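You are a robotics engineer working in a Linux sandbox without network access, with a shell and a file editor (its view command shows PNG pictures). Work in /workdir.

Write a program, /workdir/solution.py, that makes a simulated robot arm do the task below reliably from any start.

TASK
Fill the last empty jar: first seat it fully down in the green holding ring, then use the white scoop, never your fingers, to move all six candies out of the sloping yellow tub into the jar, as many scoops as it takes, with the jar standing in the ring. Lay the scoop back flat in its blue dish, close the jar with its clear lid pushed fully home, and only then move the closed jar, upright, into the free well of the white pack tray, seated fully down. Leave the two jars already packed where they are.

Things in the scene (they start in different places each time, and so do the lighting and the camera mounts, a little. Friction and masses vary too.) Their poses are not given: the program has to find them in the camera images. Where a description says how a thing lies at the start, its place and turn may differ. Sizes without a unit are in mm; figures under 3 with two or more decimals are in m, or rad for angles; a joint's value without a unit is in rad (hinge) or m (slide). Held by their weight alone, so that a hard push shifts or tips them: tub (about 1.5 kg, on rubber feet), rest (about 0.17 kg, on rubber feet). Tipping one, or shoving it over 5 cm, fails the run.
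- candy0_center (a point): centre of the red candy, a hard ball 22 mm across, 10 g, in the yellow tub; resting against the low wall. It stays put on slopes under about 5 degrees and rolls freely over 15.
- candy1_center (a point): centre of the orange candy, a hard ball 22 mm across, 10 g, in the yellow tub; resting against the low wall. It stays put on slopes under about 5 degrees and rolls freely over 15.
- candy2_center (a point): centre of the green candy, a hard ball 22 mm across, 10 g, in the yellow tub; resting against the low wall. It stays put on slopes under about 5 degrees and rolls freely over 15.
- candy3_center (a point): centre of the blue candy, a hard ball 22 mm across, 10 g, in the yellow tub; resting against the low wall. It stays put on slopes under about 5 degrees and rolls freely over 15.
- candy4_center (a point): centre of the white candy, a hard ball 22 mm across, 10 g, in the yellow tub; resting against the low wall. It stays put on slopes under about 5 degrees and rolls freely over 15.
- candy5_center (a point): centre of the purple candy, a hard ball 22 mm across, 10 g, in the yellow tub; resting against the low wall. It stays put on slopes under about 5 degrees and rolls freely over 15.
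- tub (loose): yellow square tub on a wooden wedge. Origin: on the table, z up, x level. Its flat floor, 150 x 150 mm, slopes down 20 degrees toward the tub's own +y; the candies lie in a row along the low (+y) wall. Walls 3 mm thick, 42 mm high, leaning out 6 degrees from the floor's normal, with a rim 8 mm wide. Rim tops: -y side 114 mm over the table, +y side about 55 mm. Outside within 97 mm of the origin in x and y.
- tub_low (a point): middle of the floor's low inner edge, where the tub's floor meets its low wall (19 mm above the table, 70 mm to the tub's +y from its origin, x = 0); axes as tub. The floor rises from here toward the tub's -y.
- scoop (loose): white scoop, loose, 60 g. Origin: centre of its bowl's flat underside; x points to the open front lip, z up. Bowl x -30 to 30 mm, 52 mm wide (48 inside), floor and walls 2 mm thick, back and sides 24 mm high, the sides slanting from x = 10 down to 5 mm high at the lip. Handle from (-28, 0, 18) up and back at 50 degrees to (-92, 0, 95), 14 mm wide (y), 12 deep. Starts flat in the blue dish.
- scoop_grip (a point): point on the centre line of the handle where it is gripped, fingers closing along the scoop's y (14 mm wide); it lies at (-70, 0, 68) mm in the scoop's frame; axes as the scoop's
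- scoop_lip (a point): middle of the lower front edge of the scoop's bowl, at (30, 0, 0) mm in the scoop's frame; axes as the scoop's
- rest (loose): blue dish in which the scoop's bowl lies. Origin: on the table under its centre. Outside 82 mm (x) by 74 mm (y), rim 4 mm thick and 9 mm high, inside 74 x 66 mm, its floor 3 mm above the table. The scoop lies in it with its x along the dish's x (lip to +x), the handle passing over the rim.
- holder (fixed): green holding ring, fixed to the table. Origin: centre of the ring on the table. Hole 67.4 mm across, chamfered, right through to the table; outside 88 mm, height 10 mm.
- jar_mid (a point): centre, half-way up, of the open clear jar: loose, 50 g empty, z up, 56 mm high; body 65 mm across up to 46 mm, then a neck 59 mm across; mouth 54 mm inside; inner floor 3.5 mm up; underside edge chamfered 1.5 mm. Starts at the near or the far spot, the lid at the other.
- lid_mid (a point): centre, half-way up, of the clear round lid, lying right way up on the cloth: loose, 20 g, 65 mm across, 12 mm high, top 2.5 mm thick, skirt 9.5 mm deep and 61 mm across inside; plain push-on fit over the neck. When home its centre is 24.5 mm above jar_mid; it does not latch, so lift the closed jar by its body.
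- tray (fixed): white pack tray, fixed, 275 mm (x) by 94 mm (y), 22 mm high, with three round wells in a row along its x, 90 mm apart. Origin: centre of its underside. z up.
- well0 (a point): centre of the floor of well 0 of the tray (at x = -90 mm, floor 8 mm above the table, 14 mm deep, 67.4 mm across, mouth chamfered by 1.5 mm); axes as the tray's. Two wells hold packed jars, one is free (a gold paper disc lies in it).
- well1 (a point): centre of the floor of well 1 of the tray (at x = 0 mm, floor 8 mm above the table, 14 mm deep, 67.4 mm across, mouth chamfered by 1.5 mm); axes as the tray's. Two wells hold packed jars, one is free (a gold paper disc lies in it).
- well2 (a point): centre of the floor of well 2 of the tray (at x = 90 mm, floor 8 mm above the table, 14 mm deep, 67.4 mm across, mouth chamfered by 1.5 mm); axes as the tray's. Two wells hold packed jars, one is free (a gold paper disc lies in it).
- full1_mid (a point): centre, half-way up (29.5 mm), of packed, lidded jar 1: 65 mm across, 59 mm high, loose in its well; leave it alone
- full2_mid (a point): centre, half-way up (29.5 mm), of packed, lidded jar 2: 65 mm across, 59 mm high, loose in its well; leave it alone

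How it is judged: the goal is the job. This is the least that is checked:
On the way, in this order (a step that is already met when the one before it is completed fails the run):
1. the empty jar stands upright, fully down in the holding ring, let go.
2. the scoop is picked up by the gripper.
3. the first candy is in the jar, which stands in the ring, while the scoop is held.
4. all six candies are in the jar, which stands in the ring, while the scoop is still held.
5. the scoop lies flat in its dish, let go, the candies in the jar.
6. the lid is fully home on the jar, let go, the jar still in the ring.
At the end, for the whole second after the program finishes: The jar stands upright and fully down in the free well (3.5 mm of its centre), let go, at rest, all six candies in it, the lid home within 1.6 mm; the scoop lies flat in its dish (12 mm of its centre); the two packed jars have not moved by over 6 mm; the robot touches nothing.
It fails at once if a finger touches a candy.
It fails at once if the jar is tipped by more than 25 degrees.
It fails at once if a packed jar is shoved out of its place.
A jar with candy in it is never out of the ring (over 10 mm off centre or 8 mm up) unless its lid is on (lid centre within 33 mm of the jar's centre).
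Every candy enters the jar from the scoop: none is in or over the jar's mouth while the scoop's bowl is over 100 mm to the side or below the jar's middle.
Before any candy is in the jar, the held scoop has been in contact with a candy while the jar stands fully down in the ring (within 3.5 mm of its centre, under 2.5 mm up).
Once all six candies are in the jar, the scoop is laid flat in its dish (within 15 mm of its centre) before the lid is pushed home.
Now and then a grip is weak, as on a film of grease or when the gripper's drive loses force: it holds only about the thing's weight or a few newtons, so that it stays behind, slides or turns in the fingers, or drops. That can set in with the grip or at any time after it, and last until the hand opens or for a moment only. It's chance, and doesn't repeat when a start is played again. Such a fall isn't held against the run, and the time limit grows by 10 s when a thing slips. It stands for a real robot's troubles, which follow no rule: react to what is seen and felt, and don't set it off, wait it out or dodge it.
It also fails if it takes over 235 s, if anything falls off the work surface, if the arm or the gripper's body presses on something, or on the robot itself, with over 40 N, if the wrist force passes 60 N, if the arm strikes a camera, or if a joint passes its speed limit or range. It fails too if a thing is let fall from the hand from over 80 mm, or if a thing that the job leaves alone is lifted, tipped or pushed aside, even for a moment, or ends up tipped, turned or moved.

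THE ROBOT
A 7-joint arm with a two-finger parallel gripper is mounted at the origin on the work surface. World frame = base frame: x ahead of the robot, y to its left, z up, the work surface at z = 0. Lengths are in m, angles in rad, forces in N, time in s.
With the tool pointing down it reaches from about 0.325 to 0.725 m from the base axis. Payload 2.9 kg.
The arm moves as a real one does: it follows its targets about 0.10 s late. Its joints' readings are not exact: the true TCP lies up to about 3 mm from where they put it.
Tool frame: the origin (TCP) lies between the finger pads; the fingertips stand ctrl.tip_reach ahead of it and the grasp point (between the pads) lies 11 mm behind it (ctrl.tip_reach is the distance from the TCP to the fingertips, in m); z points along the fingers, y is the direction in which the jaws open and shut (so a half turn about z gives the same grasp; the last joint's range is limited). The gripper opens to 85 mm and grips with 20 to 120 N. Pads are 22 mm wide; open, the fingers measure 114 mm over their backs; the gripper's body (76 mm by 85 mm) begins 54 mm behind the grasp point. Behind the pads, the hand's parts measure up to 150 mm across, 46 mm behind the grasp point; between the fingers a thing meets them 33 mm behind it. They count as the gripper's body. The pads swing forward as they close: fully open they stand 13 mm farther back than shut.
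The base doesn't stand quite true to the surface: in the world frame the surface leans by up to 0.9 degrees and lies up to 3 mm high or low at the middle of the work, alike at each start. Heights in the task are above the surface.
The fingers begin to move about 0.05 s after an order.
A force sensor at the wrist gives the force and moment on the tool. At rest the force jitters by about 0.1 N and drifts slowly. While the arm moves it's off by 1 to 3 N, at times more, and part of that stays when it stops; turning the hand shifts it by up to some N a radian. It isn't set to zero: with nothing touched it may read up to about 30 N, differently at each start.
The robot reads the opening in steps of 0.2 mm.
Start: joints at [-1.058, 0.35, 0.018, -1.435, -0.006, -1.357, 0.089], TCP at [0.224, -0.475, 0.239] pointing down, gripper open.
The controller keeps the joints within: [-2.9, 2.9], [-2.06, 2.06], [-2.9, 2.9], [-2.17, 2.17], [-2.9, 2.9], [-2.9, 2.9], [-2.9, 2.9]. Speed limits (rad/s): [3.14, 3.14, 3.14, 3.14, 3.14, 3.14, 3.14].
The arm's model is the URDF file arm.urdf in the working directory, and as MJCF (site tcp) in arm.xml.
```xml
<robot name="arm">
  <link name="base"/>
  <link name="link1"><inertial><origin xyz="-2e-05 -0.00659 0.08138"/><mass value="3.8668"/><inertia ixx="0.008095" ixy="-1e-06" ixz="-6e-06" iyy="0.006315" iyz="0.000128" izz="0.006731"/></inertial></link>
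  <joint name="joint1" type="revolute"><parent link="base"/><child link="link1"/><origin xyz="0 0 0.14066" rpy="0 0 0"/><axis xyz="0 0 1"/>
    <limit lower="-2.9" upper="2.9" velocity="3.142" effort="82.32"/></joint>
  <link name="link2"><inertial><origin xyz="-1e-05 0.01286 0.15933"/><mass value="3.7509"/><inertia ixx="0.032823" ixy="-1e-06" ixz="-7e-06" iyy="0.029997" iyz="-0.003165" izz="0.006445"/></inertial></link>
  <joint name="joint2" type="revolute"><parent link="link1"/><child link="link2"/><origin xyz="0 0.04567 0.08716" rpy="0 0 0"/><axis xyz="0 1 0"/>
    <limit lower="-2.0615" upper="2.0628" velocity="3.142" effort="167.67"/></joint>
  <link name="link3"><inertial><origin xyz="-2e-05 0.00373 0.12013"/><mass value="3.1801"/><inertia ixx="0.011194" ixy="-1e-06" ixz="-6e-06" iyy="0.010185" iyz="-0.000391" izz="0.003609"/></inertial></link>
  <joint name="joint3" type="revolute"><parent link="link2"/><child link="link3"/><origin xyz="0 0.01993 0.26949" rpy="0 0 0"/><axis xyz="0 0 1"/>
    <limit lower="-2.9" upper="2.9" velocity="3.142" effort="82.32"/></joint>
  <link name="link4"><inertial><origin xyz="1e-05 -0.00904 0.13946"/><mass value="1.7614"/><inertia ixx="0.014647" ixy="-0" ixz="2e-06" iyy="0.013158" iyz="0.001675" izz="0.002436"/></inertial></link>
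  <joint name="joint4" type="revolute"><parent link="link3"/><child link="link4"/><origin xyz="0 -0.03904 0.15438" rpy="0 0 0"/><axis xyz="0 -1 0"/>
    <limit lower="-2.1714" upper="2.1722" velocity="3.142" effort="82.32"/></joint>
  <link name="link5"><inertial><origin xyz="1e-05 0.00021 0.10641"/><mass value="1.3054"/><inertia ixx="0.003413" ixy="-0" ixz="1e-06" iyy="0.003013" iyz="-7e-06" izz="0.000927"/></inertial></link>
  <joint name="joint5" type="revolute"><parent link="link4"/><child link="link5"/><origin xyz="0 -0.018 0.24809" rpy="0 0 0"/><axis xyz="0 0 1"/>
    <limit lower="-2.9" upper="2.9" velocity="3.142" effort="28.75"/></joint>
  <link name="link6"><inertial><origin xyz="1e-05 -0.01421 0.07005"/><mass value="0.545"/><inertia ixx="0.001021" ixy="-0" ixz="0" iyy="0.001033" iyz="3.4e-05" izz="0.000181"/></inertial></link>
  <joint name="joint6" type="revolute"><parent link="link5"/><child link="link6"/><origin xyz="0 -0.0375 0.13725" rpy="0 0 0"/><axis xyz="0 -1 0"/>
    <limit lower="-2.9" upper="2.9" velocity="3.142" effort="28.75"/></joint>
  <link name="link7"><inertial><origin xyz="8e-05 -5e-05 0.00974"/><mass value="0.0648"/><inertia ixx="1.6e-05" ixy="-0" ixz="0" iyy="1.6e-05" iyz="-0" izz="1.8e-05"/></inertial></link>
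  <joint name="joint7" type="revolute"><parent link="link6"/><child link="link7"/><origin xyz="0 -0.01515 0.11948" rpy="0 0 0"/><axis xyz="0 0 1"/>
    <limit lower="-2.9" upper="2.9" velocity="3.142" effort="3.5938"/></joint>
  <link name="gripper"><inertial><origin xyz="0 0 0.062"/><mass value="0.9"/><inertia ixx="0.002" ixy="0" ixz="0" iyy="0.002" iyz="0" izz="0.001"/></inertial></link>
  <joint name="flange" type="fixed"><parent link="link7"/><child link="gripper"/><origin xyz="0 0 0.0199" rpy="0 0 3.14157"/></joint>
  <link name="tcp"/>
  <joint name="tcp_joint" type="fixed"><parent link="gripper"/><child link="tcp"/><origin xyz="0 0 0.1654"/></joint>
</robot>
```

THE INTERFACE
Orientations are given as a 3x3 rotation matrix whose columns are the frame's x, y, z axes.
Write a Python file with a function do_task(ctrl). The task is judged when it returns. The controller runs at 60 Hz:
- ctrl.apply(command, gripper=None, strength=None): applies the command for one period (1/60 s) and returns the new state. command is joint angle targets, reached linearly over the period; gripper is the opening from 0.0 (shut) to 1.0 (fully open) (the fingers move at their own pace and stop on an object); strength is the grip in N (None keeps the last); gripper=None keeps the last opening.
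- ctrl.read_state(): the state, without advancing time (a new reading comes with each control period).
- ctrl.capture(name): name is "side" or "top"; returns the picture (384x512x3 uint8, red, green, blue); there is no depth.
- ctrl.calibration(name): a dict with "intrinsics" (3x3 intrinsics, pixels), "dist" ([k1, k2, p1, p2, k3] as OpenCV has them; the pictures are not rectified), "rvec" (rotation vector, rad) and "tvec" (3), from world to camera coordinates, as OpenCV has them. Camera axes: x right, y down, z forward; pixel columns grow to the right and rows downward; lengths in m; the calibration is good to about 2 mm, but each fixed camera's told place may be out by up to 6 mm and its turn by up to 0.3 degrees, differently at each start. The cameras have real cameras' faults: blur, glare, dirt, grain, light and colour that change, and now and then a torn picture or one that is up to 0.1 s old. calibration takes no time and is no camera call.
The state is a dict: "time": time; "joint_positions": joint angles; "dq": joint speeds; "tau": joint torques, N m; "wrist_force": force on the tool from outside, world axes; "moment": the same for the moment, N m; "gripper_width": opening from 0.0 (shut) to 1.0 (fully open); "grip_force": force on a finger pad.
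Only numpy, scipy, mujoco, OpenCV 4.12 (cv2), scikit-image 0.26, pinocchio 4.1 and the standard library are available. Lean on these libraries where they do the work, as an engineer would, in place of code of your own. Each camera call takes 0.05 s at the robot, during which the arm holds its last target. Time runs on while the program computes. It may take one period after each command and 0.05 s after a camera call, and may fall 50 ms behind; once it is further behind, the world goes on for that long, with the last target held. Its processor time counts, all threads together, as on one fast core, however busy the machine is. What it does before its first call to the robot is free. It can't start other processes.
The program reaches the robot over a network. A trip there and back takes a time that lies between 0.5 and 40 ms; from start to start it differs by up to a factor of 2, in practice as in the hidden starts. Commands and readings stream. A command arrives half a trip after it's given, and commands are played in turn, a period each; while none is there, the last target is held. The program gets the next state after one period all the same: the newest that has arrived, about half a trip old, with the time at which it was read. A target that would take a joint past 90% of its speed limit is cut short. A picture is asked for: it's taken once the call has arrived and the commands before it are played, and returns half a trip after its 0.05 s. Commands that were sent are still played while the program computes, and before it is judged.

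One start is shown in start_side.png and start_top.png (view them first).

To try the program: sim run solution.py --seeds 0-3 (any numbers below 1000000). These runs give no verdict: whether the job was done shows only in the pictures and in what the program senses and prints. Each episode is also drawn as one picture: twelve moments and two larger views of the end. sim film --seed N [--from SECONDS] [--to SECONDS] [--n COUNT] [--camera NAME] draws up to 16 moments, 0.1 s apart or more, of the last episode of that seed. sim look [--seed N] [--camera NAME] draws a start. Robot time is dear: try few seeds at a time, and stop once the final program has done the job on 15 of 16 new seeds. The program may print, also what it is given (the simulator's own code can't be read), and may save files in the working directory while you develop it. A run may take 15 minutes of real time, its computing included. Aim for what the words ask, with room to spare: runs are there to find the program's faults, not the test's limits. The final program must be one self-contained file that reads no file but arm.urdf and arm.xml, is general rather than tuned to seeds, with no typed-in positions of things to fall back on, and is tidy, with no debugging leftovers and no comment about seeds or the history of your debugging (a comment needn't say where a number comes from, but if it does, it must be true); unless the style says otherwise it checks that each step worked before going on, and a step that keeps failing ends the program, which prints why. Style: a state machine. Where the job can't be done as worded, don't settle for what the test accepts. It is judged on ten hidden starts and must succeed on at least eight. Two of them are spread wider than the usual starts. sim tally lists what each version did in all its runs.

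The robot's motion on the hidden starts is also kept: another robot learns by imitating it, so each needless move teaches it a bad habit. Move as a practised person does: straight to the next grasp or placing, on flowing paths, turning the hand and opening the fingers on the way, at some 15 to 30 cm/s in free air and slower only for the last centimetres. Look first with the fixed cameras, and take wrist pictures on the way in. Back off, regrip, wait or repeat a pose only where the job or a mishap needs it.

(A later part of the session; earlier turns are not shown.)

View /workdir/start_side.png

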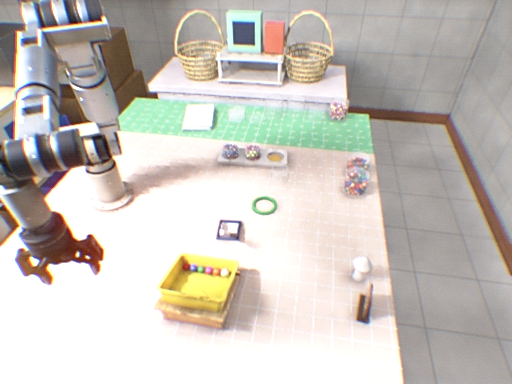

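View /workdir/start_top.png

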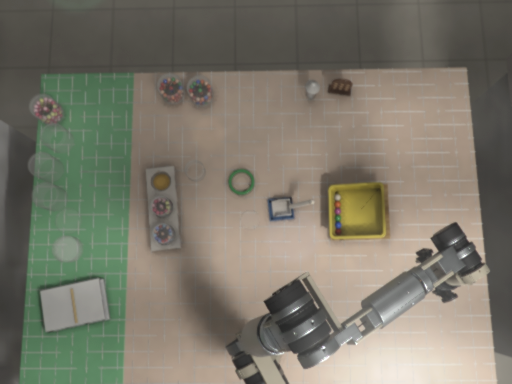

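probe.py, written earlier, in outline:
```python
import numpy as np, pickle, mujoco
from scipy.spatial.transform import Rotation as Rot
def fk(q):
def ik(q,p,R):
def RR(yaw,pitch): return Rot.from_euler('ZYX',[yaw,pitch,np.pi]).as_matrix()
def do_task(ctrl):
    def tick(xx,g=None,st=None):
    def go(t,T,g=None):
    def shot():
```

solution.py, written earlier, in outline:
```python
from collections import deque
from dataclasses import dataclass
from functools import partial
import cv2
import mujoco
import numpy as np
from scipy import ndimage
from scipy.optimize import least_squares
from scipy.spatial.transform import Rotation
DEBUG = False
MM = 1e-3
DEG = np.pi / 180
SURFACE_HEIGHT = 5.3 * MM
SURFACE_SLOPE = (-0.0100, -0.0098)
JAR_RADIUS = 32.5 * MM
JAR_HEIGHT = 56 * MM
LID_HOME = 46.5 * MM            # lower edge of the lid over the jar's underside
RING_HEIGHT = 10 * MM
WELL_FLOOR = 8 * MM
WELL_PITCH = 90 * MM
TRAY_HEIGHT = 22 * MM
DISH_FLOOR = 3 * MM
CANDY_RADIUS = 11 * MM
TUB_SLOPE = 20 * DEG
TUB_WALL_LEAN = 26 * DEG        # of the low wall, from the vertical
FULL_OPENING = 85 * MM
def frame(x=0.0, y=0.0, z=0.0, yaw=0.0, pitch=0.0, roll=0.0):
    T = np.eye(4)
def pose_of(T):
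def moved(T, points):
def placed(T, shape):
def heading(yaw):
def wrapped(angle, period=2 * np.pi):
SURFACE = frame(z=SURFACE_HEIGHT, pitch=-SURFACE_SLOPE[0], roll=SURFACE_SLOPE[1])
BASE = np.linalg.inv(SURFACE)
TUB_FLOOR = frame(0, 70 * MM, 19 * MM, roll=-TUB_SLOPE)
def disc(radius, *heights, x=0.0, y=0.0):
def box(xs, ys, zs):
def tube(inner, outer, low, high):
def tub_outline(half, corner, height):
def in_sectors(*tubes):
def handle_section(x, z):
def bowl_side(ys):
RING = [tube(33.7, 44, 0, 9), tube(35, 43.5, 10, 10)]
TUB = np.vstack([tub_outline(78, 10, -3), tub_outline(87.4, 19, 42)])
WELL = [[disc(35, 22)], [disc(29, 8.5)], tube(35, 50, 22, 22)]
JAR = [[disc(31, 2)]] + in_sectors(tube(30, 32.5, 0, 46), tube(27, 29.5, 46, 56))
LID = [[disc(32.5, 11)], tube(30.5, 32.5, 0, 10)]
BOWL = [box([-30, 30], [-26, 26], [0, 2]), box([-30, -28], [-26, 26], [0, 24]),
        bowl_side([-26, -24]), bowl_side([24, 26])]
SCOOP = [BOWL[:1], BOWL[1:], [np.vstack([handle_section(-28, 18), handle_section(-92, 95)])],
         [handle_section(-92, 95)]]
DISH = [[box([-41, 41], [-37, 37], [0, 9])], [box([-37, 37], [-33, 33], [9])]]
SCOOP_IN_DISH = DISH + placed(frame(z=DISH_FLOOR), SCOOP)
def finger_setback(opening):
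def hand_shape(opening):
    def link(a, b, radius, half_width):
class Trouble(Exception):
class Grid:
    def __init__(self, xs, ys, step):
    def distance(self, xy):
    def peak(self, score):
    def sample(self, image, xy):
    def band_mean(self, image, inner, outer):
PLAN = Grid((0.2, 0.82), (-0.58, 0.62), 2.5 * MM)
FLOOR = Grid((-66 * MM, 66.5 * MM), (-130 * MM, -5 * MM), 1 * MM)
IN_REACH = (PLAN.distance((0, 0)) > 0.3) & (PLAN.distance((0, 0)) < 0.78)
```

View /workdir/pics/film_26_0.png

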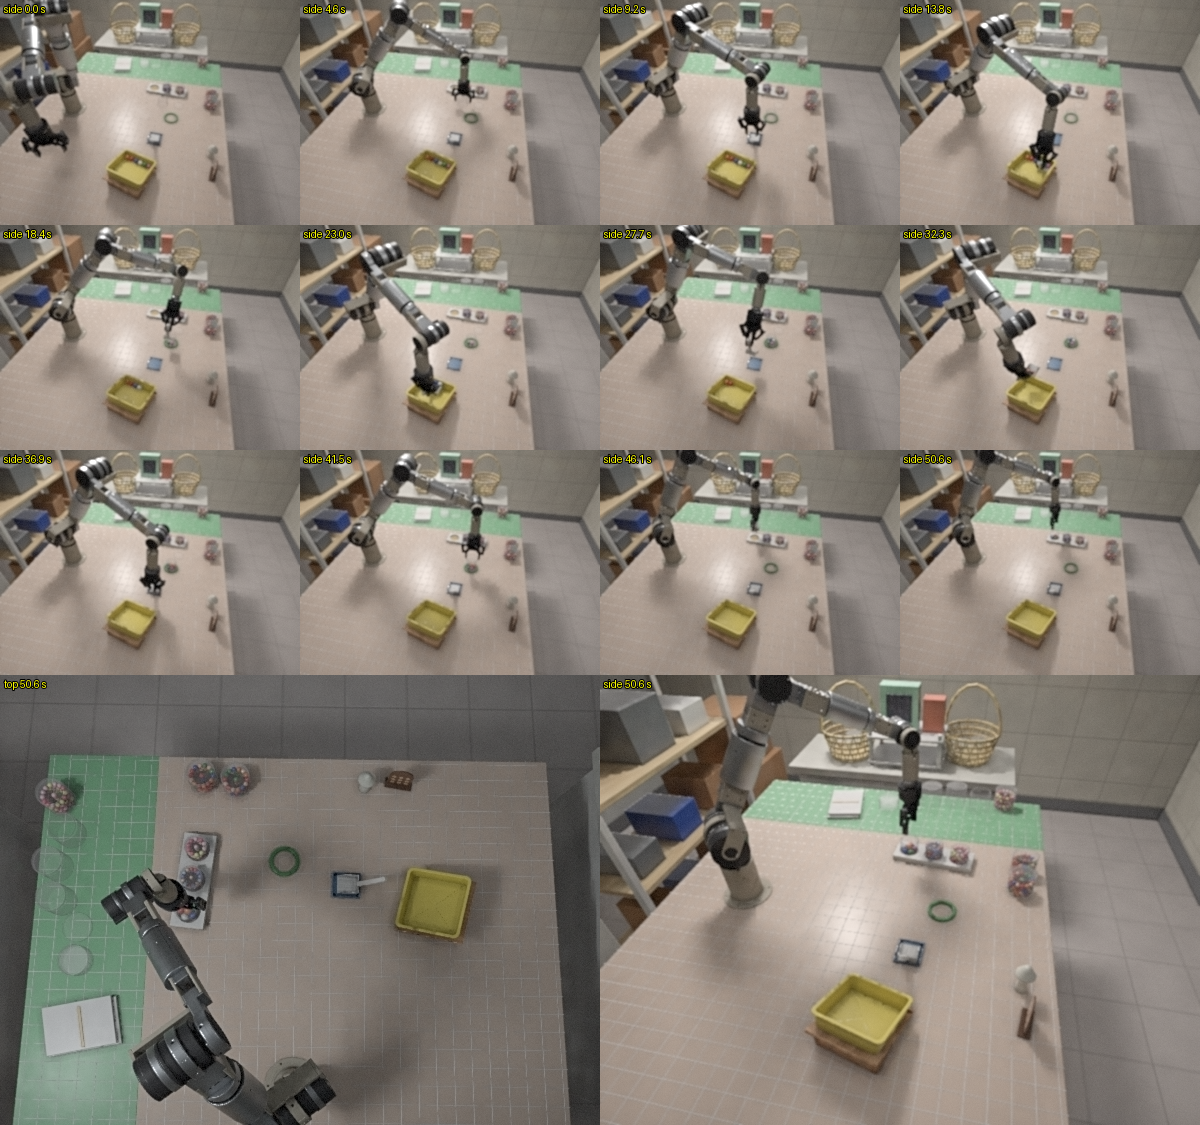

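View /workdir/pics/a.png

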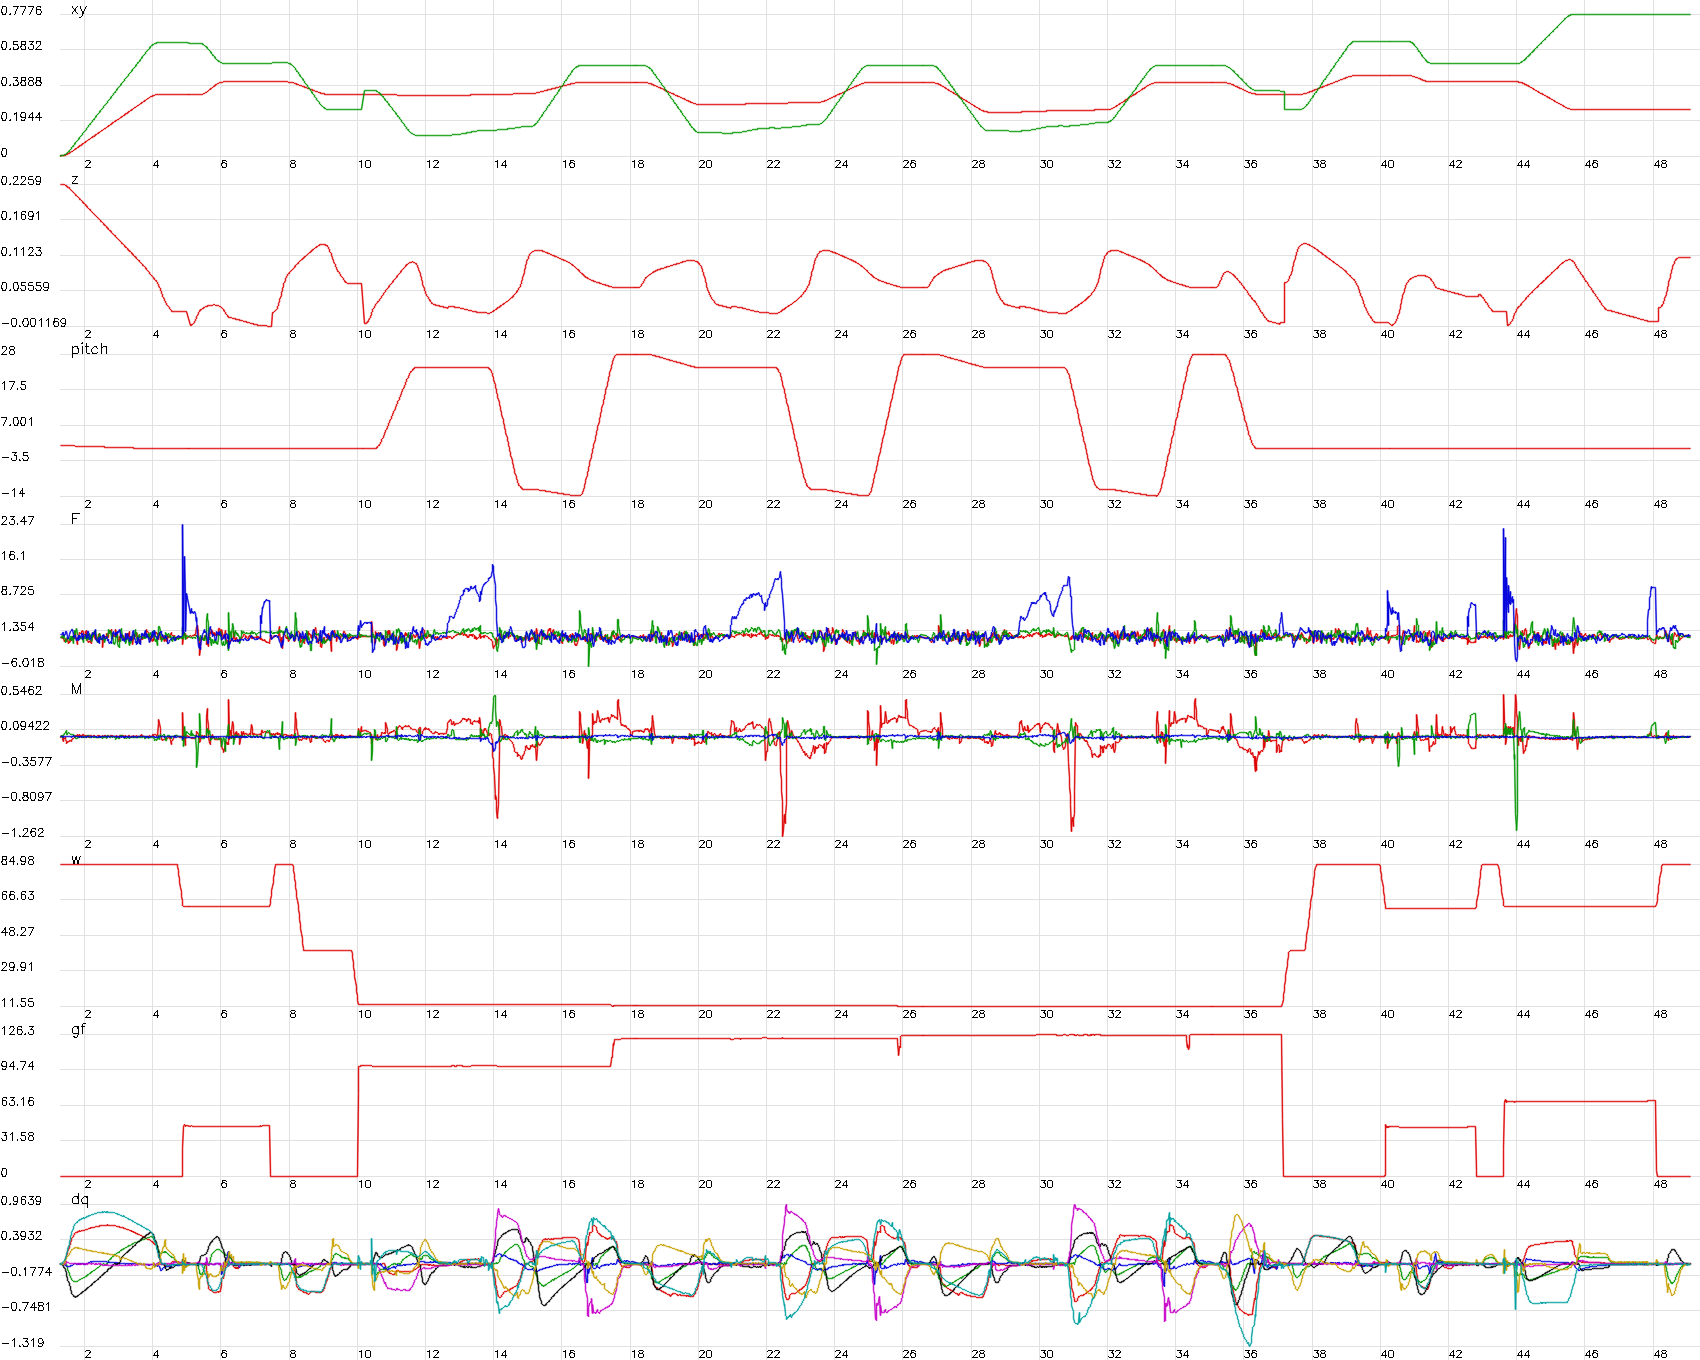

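```bash
cd /workdir; cat > tb.py <<'E'
import pickle,sys,numpy as np
from solution import *
from probe import fk
np.set_printoptions(precision=2,suppress=True,linewidth=200,threshold=100000)
D=pickle.load(open(f'data/r{sys.argv[1]}.pkl','rb'));a,b,k=float(sys.argv[2]),float(sys.argv[3]),int(sys.argv[4])
L=[l for l in D['log'] if a<=l[0]['time']<=b][::k]
print(np.array([np.r_[s['time'],p[:3]*1e3,p[3:5]/DEG,(fk(s['joint_positions'])[0]-fk(q)[0])*1e3,s['wrist_force']-z[:3],s['moment']-z[3:],s['gripper_width']*85,s['grip_force']] for s,p,z,q in L]))
E
python3 tb.py 0 12.2 14.4 3; python3 tb.py 0 43.4 44.1 1
```

```text
[[  12.21  552.39 -360.07   34.54   75.43   24.      0.98   -0.33   10.16   -0.03   -0.25    0.36    0.04   -0.02    0.     12.19   97.56]
 [  12.26  552.34 -360.29   33.13   75.43   24.      0.91   -0.1     7.2    -0.21    1.47   -0.22    0.05   -0.01   -0.     12.19   97.56]
 [  12.31  552.3  -360.43   32.35   75.43   24.      0.68    0.07    4.49    0.05    0.45   -0.48    0.06   -0.02    0.     12.19   97.56]
 [  12.36  552.26 -360.59   31.62   75.43   24.      0.48    0.09    3.13    0.11    0.94   -0.53    0.05   -0.      0.     12.19   97.56]
 [  12.41  552.21 -360.76   30.9    75.43   24.      0.46    0.04    2.72   -0.51    0.72   -0.1     0.04   -0.01   -0.     12.19   97.55]
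 [  12.46  552.16 -360.96   30.17   75.43   24.      0.47    0.07    2.55   -0.42    0.72    0.29    0.04   -0.02    0.01   12.19   97.55]
 [  12.51  552.11 -361.17   29.46   75.43   24.      0.44    0.16    2.37   -0.11    1.01   -0.08    0.04   -0.03    0.     12.19   97.55]
 [  12.56  552.04 -361.4    28.75   75.43   24.      0.4     0.25    2.21   -0.04    0.95    0.13    0.04   -0.01   -0.     12.19   97.55]
 [  12.61  551.98 -361.65   28.04   75.43   24.      0.37    0.34    2.05   -0.21    0.94    0.18    0.04   -0.02    0.     12.19   97.55]
 [  12.66  551.92 -361.9    27.34   75.43   24.      0.4     0.33    2.16    0.13    0.87    2.74    0.17    0.03   -0.     12.19   97.56]
 [  12.71  552.38 -361.25   29.43   75.43   24.     -0.16   -0.56   -0.08    0.07    1.03    4.21    0.2     0.01   -0.02   12.19   97.77]
 [  12.76  552.53 -359.97   29.29   75.43   24.     -0.28   -1.83    0.06    0.      1.14    4.2     0.2     0.02   -0.02   12.19   97.83]
 [  12.81  552.62 -359.23   29.21   75.43   24.     -0.11   -2.28    0.06   -0.09    1.37    3.95    0.18    0.08   -0.02   12.19   97.89]
 [  12.86  552.64 -359.12   29.19   75.43   24.      0.     -1.99   -0.15    0.17    1.01    4.39    0.14   -0.02   -0.02   12.19   97.82]
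 [  12.91  552.81 -358.48   28.95   75.43   24.     -0.23   -2.37   -0.19    0.39    0.98    5.37    0.17   -0.03   -0.02   12.19   97.85]
 [  12.96  553.2  -356.97   28.38   75.43   24.     -0.64   -3.66    0.22    0.62    0.98    6.46    0.18   -0.03   -0.02   12.19   97.88]
 [  13.01  553.67 -355.15   27.69   75.43   24.     -1.22   -5.15    0.69    0.59    0.53    7.48    0.18   -0.03   -0.02   12.19   97.92]
 [  13.06  554.14 -353.33   27.01   75.43   24.     -1.62   -5.96    0.89    0.5     1.15    8.54    0.21   -0.03   -0.02   12.19   97.91]
 [  13.11  554.62 -351.51   26.33   75.43   24.     -1.76   -6.05    0.8     0.5     1.78    8.88    0.24   -0.03   -0.03   12.19   97.82]
 [  13.16  555.09 -349.69   25.64   75.43   24.     -1.81   -5.96    0.7     0.7     1.33    9.83    0.23   -0.04   -0.02   12.19   97.77]
 [  13.21  555.56 -347.87   24.96   75.43   24.     -1.8    -5.73    0.59    0.58    1.05   10.12    0.2    -0.04   -0.02   12.19   97.78]
 [  13.26  556.03 -346.06   24.27   75.43   24.     -1.56   -5.42    0.41    0.17    1.67   10.15    0.23   -0.02   -0.02   12.19   97.79]
 [  13.31  556.51 -344.24   23.59   75.43   24.     -1.21   -4.97    0.2     0.35    1.26    9.99    0.22    0.     -0.02   12.19   97.82]
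 [  13.36  556.98 -342.42   22.91   75.43   24.     -0.87   -4.52    0.06    0.57    1.13   10.15    0.17    0.02   -0.02   12.19   97.9 ]
 [  13.41  557.45 -340.6    22.22   75.43   24.     -0.51   -3.97   -0.18    0.49    1.55    9.99    0.19    0.01   -0.01   12.19   97.89]
 [  13.46  557.9  -338.88   21.57   75.43   24.     -0.12   -3.25   -0.47    0.05    1.68   10.6     0.2     0.     -0.02   12.19   97.92]
 [  13.51  558.21 -337.7    21.13   75.43   24.      0.44   -1.95   -0.96   -0.01    1.83    9.42    0.2     0.01   -0.03   12.19   97.97]
 [  13.56  558.4  -336.97   20.86   75.43   24.      1.18   -0.16   -1.6    -0.12    1.35    8.57    0.19    0.01   -0.02   12.19   98.1 ]
 [  13.61  558.57 -336.29   20.6    75.43   24.      1.89    1.41   -2.23    0.69    2.44    7.81    0.15    0.03   -0.02   12.19   98.2 ]
 [  13.66  558.75 -335.6    20.34   75.43   24.      1.56    0.93   -1.96   -0.      0.74    9.16    0.09    0.     -0.03   12.19   98.18]
 [  13.71  558.93 -334.92   20.09   75.43   24.      1.17    0.16   -1.86   -0.03    0.74   10.91    0.07    0.04   -0.03   12.19   98.17]
 [  13.76  559.11 -334.24   19.83   75.43   24.      0.92   -0.53   -1.62    0.33    0.93   11.13    0.11   -0.     -0.02   12.19   98.17]
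 [  13.81  559.49 -334.84   18.09   75.43   23.99    0.45    0.2     0.16    0.1     0.74   11.58    0.04    0.     -0.02   12.19   98.18]
 [  13.86  559.42 -334.79   18.61   75.43   23.83    0.59    0.47   -0.2    -0.39    0.81   12.14    0.01    0.11   -0.05   12.19   98.33]
 [  13.91  559.23 -334.61   20.13   75.43   23.29    1.07    1.11   -1.12   -0.54    0.98   12.44    0.04    0.18   -0.09   12.19   98.38]
 [  13.96  559.26 -334.16   21.56   75.43   22.1     1.56    2.48   -1.24   -0.96    0.67   13.88   -0.05    0.2    -0.09   12.19   98.39]
 [  14.01  559.38 -333.49   23.28   75.43   20.35    2.46    4.52   -0.89   -2.04   -0.13   13.35   -0.37    0.51   -0.19   12.19   98.33]
 [  14.06  559.56 -332.65   25.24   75.43   18.2     3.03    6.4    -0.54   -0.83   -0.48    7.87   -0.75    0.35   -0.07   12.19   97.99]
 [  14.11  559.76 -331.78   27.19   75.43   15.96    2.62    7.24   -0.8    -0.49   -2.93    0.86   -1.04    0.2    -0.07   12.19   97.63]
 [  14.16  559.98 -330.9    29.1    75.43   13.72    1.7     7.08   -0.18   -0.39    0.93    0.71   -0.17    0.02   -0.01   12.19   97.79]
 [  14.21  560.2  -330.03   30.97   75.43   11.48    0.33    5.75    0.3     0.78    1.02   -0.02    0.15   -0.05    0.     12.19   97.55]
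 [  14.26  560.43 -329.15   32.84   75.43    9.24   -1.17    4.04    0.66   -0.26   -0.82   -1.22   -0.01    0.01    0.     12.19   97.58]
 [  14.31  560.66 -328.24   34.75   75.43    7.     -1.94    3.89    1.05   -0.36    1.07    0.4     0.     -0.02   -0.01   12.19   97.51]
 [  14.36  560.91 -327.32   36.71   75.43    4.76   -1.84    4.28    1.11    0.22    0.69    0.07    0.03   -0.04    0.     12.19   97.45]]
[[ 43.4  628.93  31.41  21.53 -90.     0.    -0.53   1.43   1.31   0.08   0.06  -0.7    0.    -0.01   0.    84.98   0.  ]
 [ 43.42 628.93  31.41  21.53 -90.     0.    -0.55   1.3    0.76  -0.2    0.06  -0.65   0.     0.01   0.    84.98   0.  ]
 [ 43.43 628.93  31.41  21.53 -90.     0.    -0.54   1.19   0.36  -0.2   -0.09  -0.38   0.     0.01   0.    84.98   0.  ]
 [ 43.45 628.93  31.41  21.53 -90.     0.    -0.48   1.09   0.12  -0.16   0.25  -0.38  -0.     0.    -0.01  84.98   0.  ]
 [ 43.47 628.93  31.41  21.53 -90.     0.    -0.4    1.02  -0.    -0.01   0.09  -0.33   0.     0.    -0.01  83.56   0.  ]
 [ 43.48 628.93  31.41  21.53 -90.     0.    -0.31   0.98  -0.06  -0.04   0.     0.19  -0.02   0.     0.    81.66   0.  ]
 [ 43.5  628.93  31.41  21.53 -90.     0.    -0.21   0.99  -0.08   0.04   0.35   0.09   0.01  -0.    -0.01  79.44   0.  ]
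 [ 43.52 628.93  31.41  21.53 -90.     0.    -0.15   1.    -0.09  -0.03   0.15   0.09   0.    -0.     0.    77.23   0.  ]
 [ 43.53 628.93  31.41  21.53 -90.     0.    -0.12   1.01  -0.08  -0.22   0.29   0.16   0.01   0.    -0.    75.17   0.  ]
 [ 43.55 628.93  31.41  21.53 -90.     0.    -0.09   1.01  -0.08  -0.2    0.33   0.04   0.01   0.    -0.    72.8    0.  ]
 [ 43.57 628.93  31.41  21.53 -90.     0.    -0.06   1.    -0.09  -0.07   0.31   0.12   0.01  -0.    -0.    70.58   0.  ]
 [ 43.58 628.93  31.41  21.53 -90.     0.    -0.06   0.97  -0.11  -0.15   0.28   0.03   0.01   0.     0.    68.21   0.  ]
 [ 43.6  628.93  31.41  21.53 -90.     0.    -0.05   0.91  -0.11  -0.18   0.25  -0.01   0.01   0.01   0.    65.99   0.  ]
 [ 43.62 628.93  31.41  21.53 -90.     0.    -0.23   0.82   0.    -0.55   3.53  22.59   0.54   0.01  -0.01  63.62  24.83]
 [ 43.63 628.93  31.41  21.53 -90.     0.     0.21   0.91   0.73   1.     0.72   2.87   0.21   0.11  -0.01  62.83  65.64]
 [ 43.65 628.93  31.41  21.53 -90.     0.     0.36   1.05   0.65  -0.19   1.21   1.37   0.19   0.04   0.01  62.83  65.55]
 [ 43.67 628.93  31.41  21.53 -90.     0.     0.27   1.06   0.38   0.71   1.14  20.69   0.16   0.17  -0.01  62.83  67.81]
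 [ 43.68 628.93  31.41  21.53 -90.     0.     0.27   1.06   0.43   0.93  -0.16   9.8   -0.09   0.05  -0.    62.83  66.6 ]
 [ 43.7  628.93  31.41  21.53 -90.     0.     0.13   1.16   0.48  -0.1   -0.25   1.16  -0.04  -0.01  -0.    62.83  65.58]
 [ 43.72 628.93  31.41  21.53 -90.     0.     0.06   1.17   0.41  -0.32   1.13  12.36   0.13   0.11  -0.01  62.83  66.84]
 [ 43.73 628.93  31.41   0.07 -90.     0.     0.06   1.17   0.36   0.37   0.81   7.41   0.05   0.03   0.    62.83  66.29]
 [ 43.75 628.93  31.41   0.22 -90.     0.     0.04   1.16   0.21  -0.29   0.52   5.03   0.06   0.05  -0.01  62.83  65.97]
 [ 43.77 628.93  31.41   0.48 -90.     0.     0.04   1.15  -0.06  -0.11   1.05  10.73   0.13   0.11  -0.    62.83  66.61]
 [ 43.78 628.93  31.41   0.93 -90.     0.     0.04   1.15  -0.5    0.28   0.92   7.     0.1    0.03  -0.    62.83  66.27]
 [ 43.8  628.93  31.41   1.63 -90.     0.     0.03   1.15  -1.2    0.05   0.96   6.98   0.11   0.1   -0.    62.83  66.18]
 [ 43.82 628.93  31.41   2.55 -90.     0.     0.03   1.13  -2.13   0.1    1.21   9.4    0.13   0.1   -0.    62.83  66.45]
 [ 43.83 628.93  31.41   3.77 -90.     0.     0.01   1.13  -3.33   0.43   0.94   6.84   0.1    0.03   0.    62.83  66.34]
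 [ 43.85 628.93  31.41   5.29 -90.     0.    -0.     1.12  -4.86   0.1    0.92   7.82   0.1    0.1   -0.01  62.83  66.28]
 [ 43.87 628.93  31.41   7.09 -90.     0.    -0.03   1.09  -6.67   0.12   0.84   8.39   0.11   0.09  -0.    62.83  66.3 ]
 [ 43.88 628.93  31.41   9.17 -90.     0.    -0.05   1.08  -8.75   0.39   0.94   7.13   0.11   0.04   0.    62.83  66.33]
 [ 43.9  628.93  31.41  11.5  -90.     0.    -0.07   1.05 -11.07   0.32   1.05   7.83   0.12   0.04   0.    62.83  66.31]
 [ 43.92 628.93  31.41  13.97 -90.     0.    -0.09   1.03 -13.53   0.49   0.78   6.77   0.08   0.04  -0.01  62.83  66.35]
 [ 43.93 628.93  31.41  16.48 -90.     0.    -0.34   0.98 -15.97   2.74   0.06  -0.8   -0.    -0.28   0.01  62.83  65.74]
 [ 43.95 628.93  31.41  18.91 -90.     0.    -1.24   0.89 -18.3    1.46   0.31  -1.1    0.02  -0.22   0.    62.83  65.94]
 [ 43.97 628.93  31.41  21.15 -90.     0.    -1.87   1.04 -20.22   3.56   2.58  -4.65   0.55  -0.97   0.    62.83  66.25]
 [ 43.98 628.93  31.41  23.12 -90.     0.    -1.97   1.21 -21.33   5.91   2.07  -4.69   0.43  -1.15  -0.    62.83  66.25]
 [ 44.   628.93  31.41  24.84 -90.     0.    -2.05   1.32 -21.61   5.04   0.82  -5.18   0.3   -1.19   0.01  62.83  66.27]
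 [ 44.02 628.89  31.48  26.37 -89.98   0.    -2.11   1.39 -21.13   4.56   1.5   -4.14   0.24  -0.97   0.    62.83  66.29]
 [ 44.03 628.67  31.86  27.68 -89.86   0.    -2.46   0.98 -20.     0.85   0.05  -0.17  -0.03   0.05  -0.    62.83  66.54]
 [ 44.05 628.28  32.57  28.74 -89.65   0.    -3.02   0.17 -18.58  -1.14  -1.77  -0.85  -0.11   0.17  -0.    62.83  66.54]
 [ 44.07 627.79  33.44  29.72 -89.38   0.    -3.41  -0.71 -17.07  -0.94  -0.28  -0.73   0.01   0.18  -0.01  62.83  66.54]
 [ 44.08 627.19  34.51  30.68 -89.06   0.    -3.22  -1.87 -15.71  -2.6    0.34   0.06  -0.01   0.32  -0.01  62.83  66.56]
 [ 44.1  626.47  35.78  31.65 -88.67   0.    -2.31  -3.15 -14.52  -0.8   -0.3    0.26  -0.06   0.18   0.    62.83  66.55]]
```

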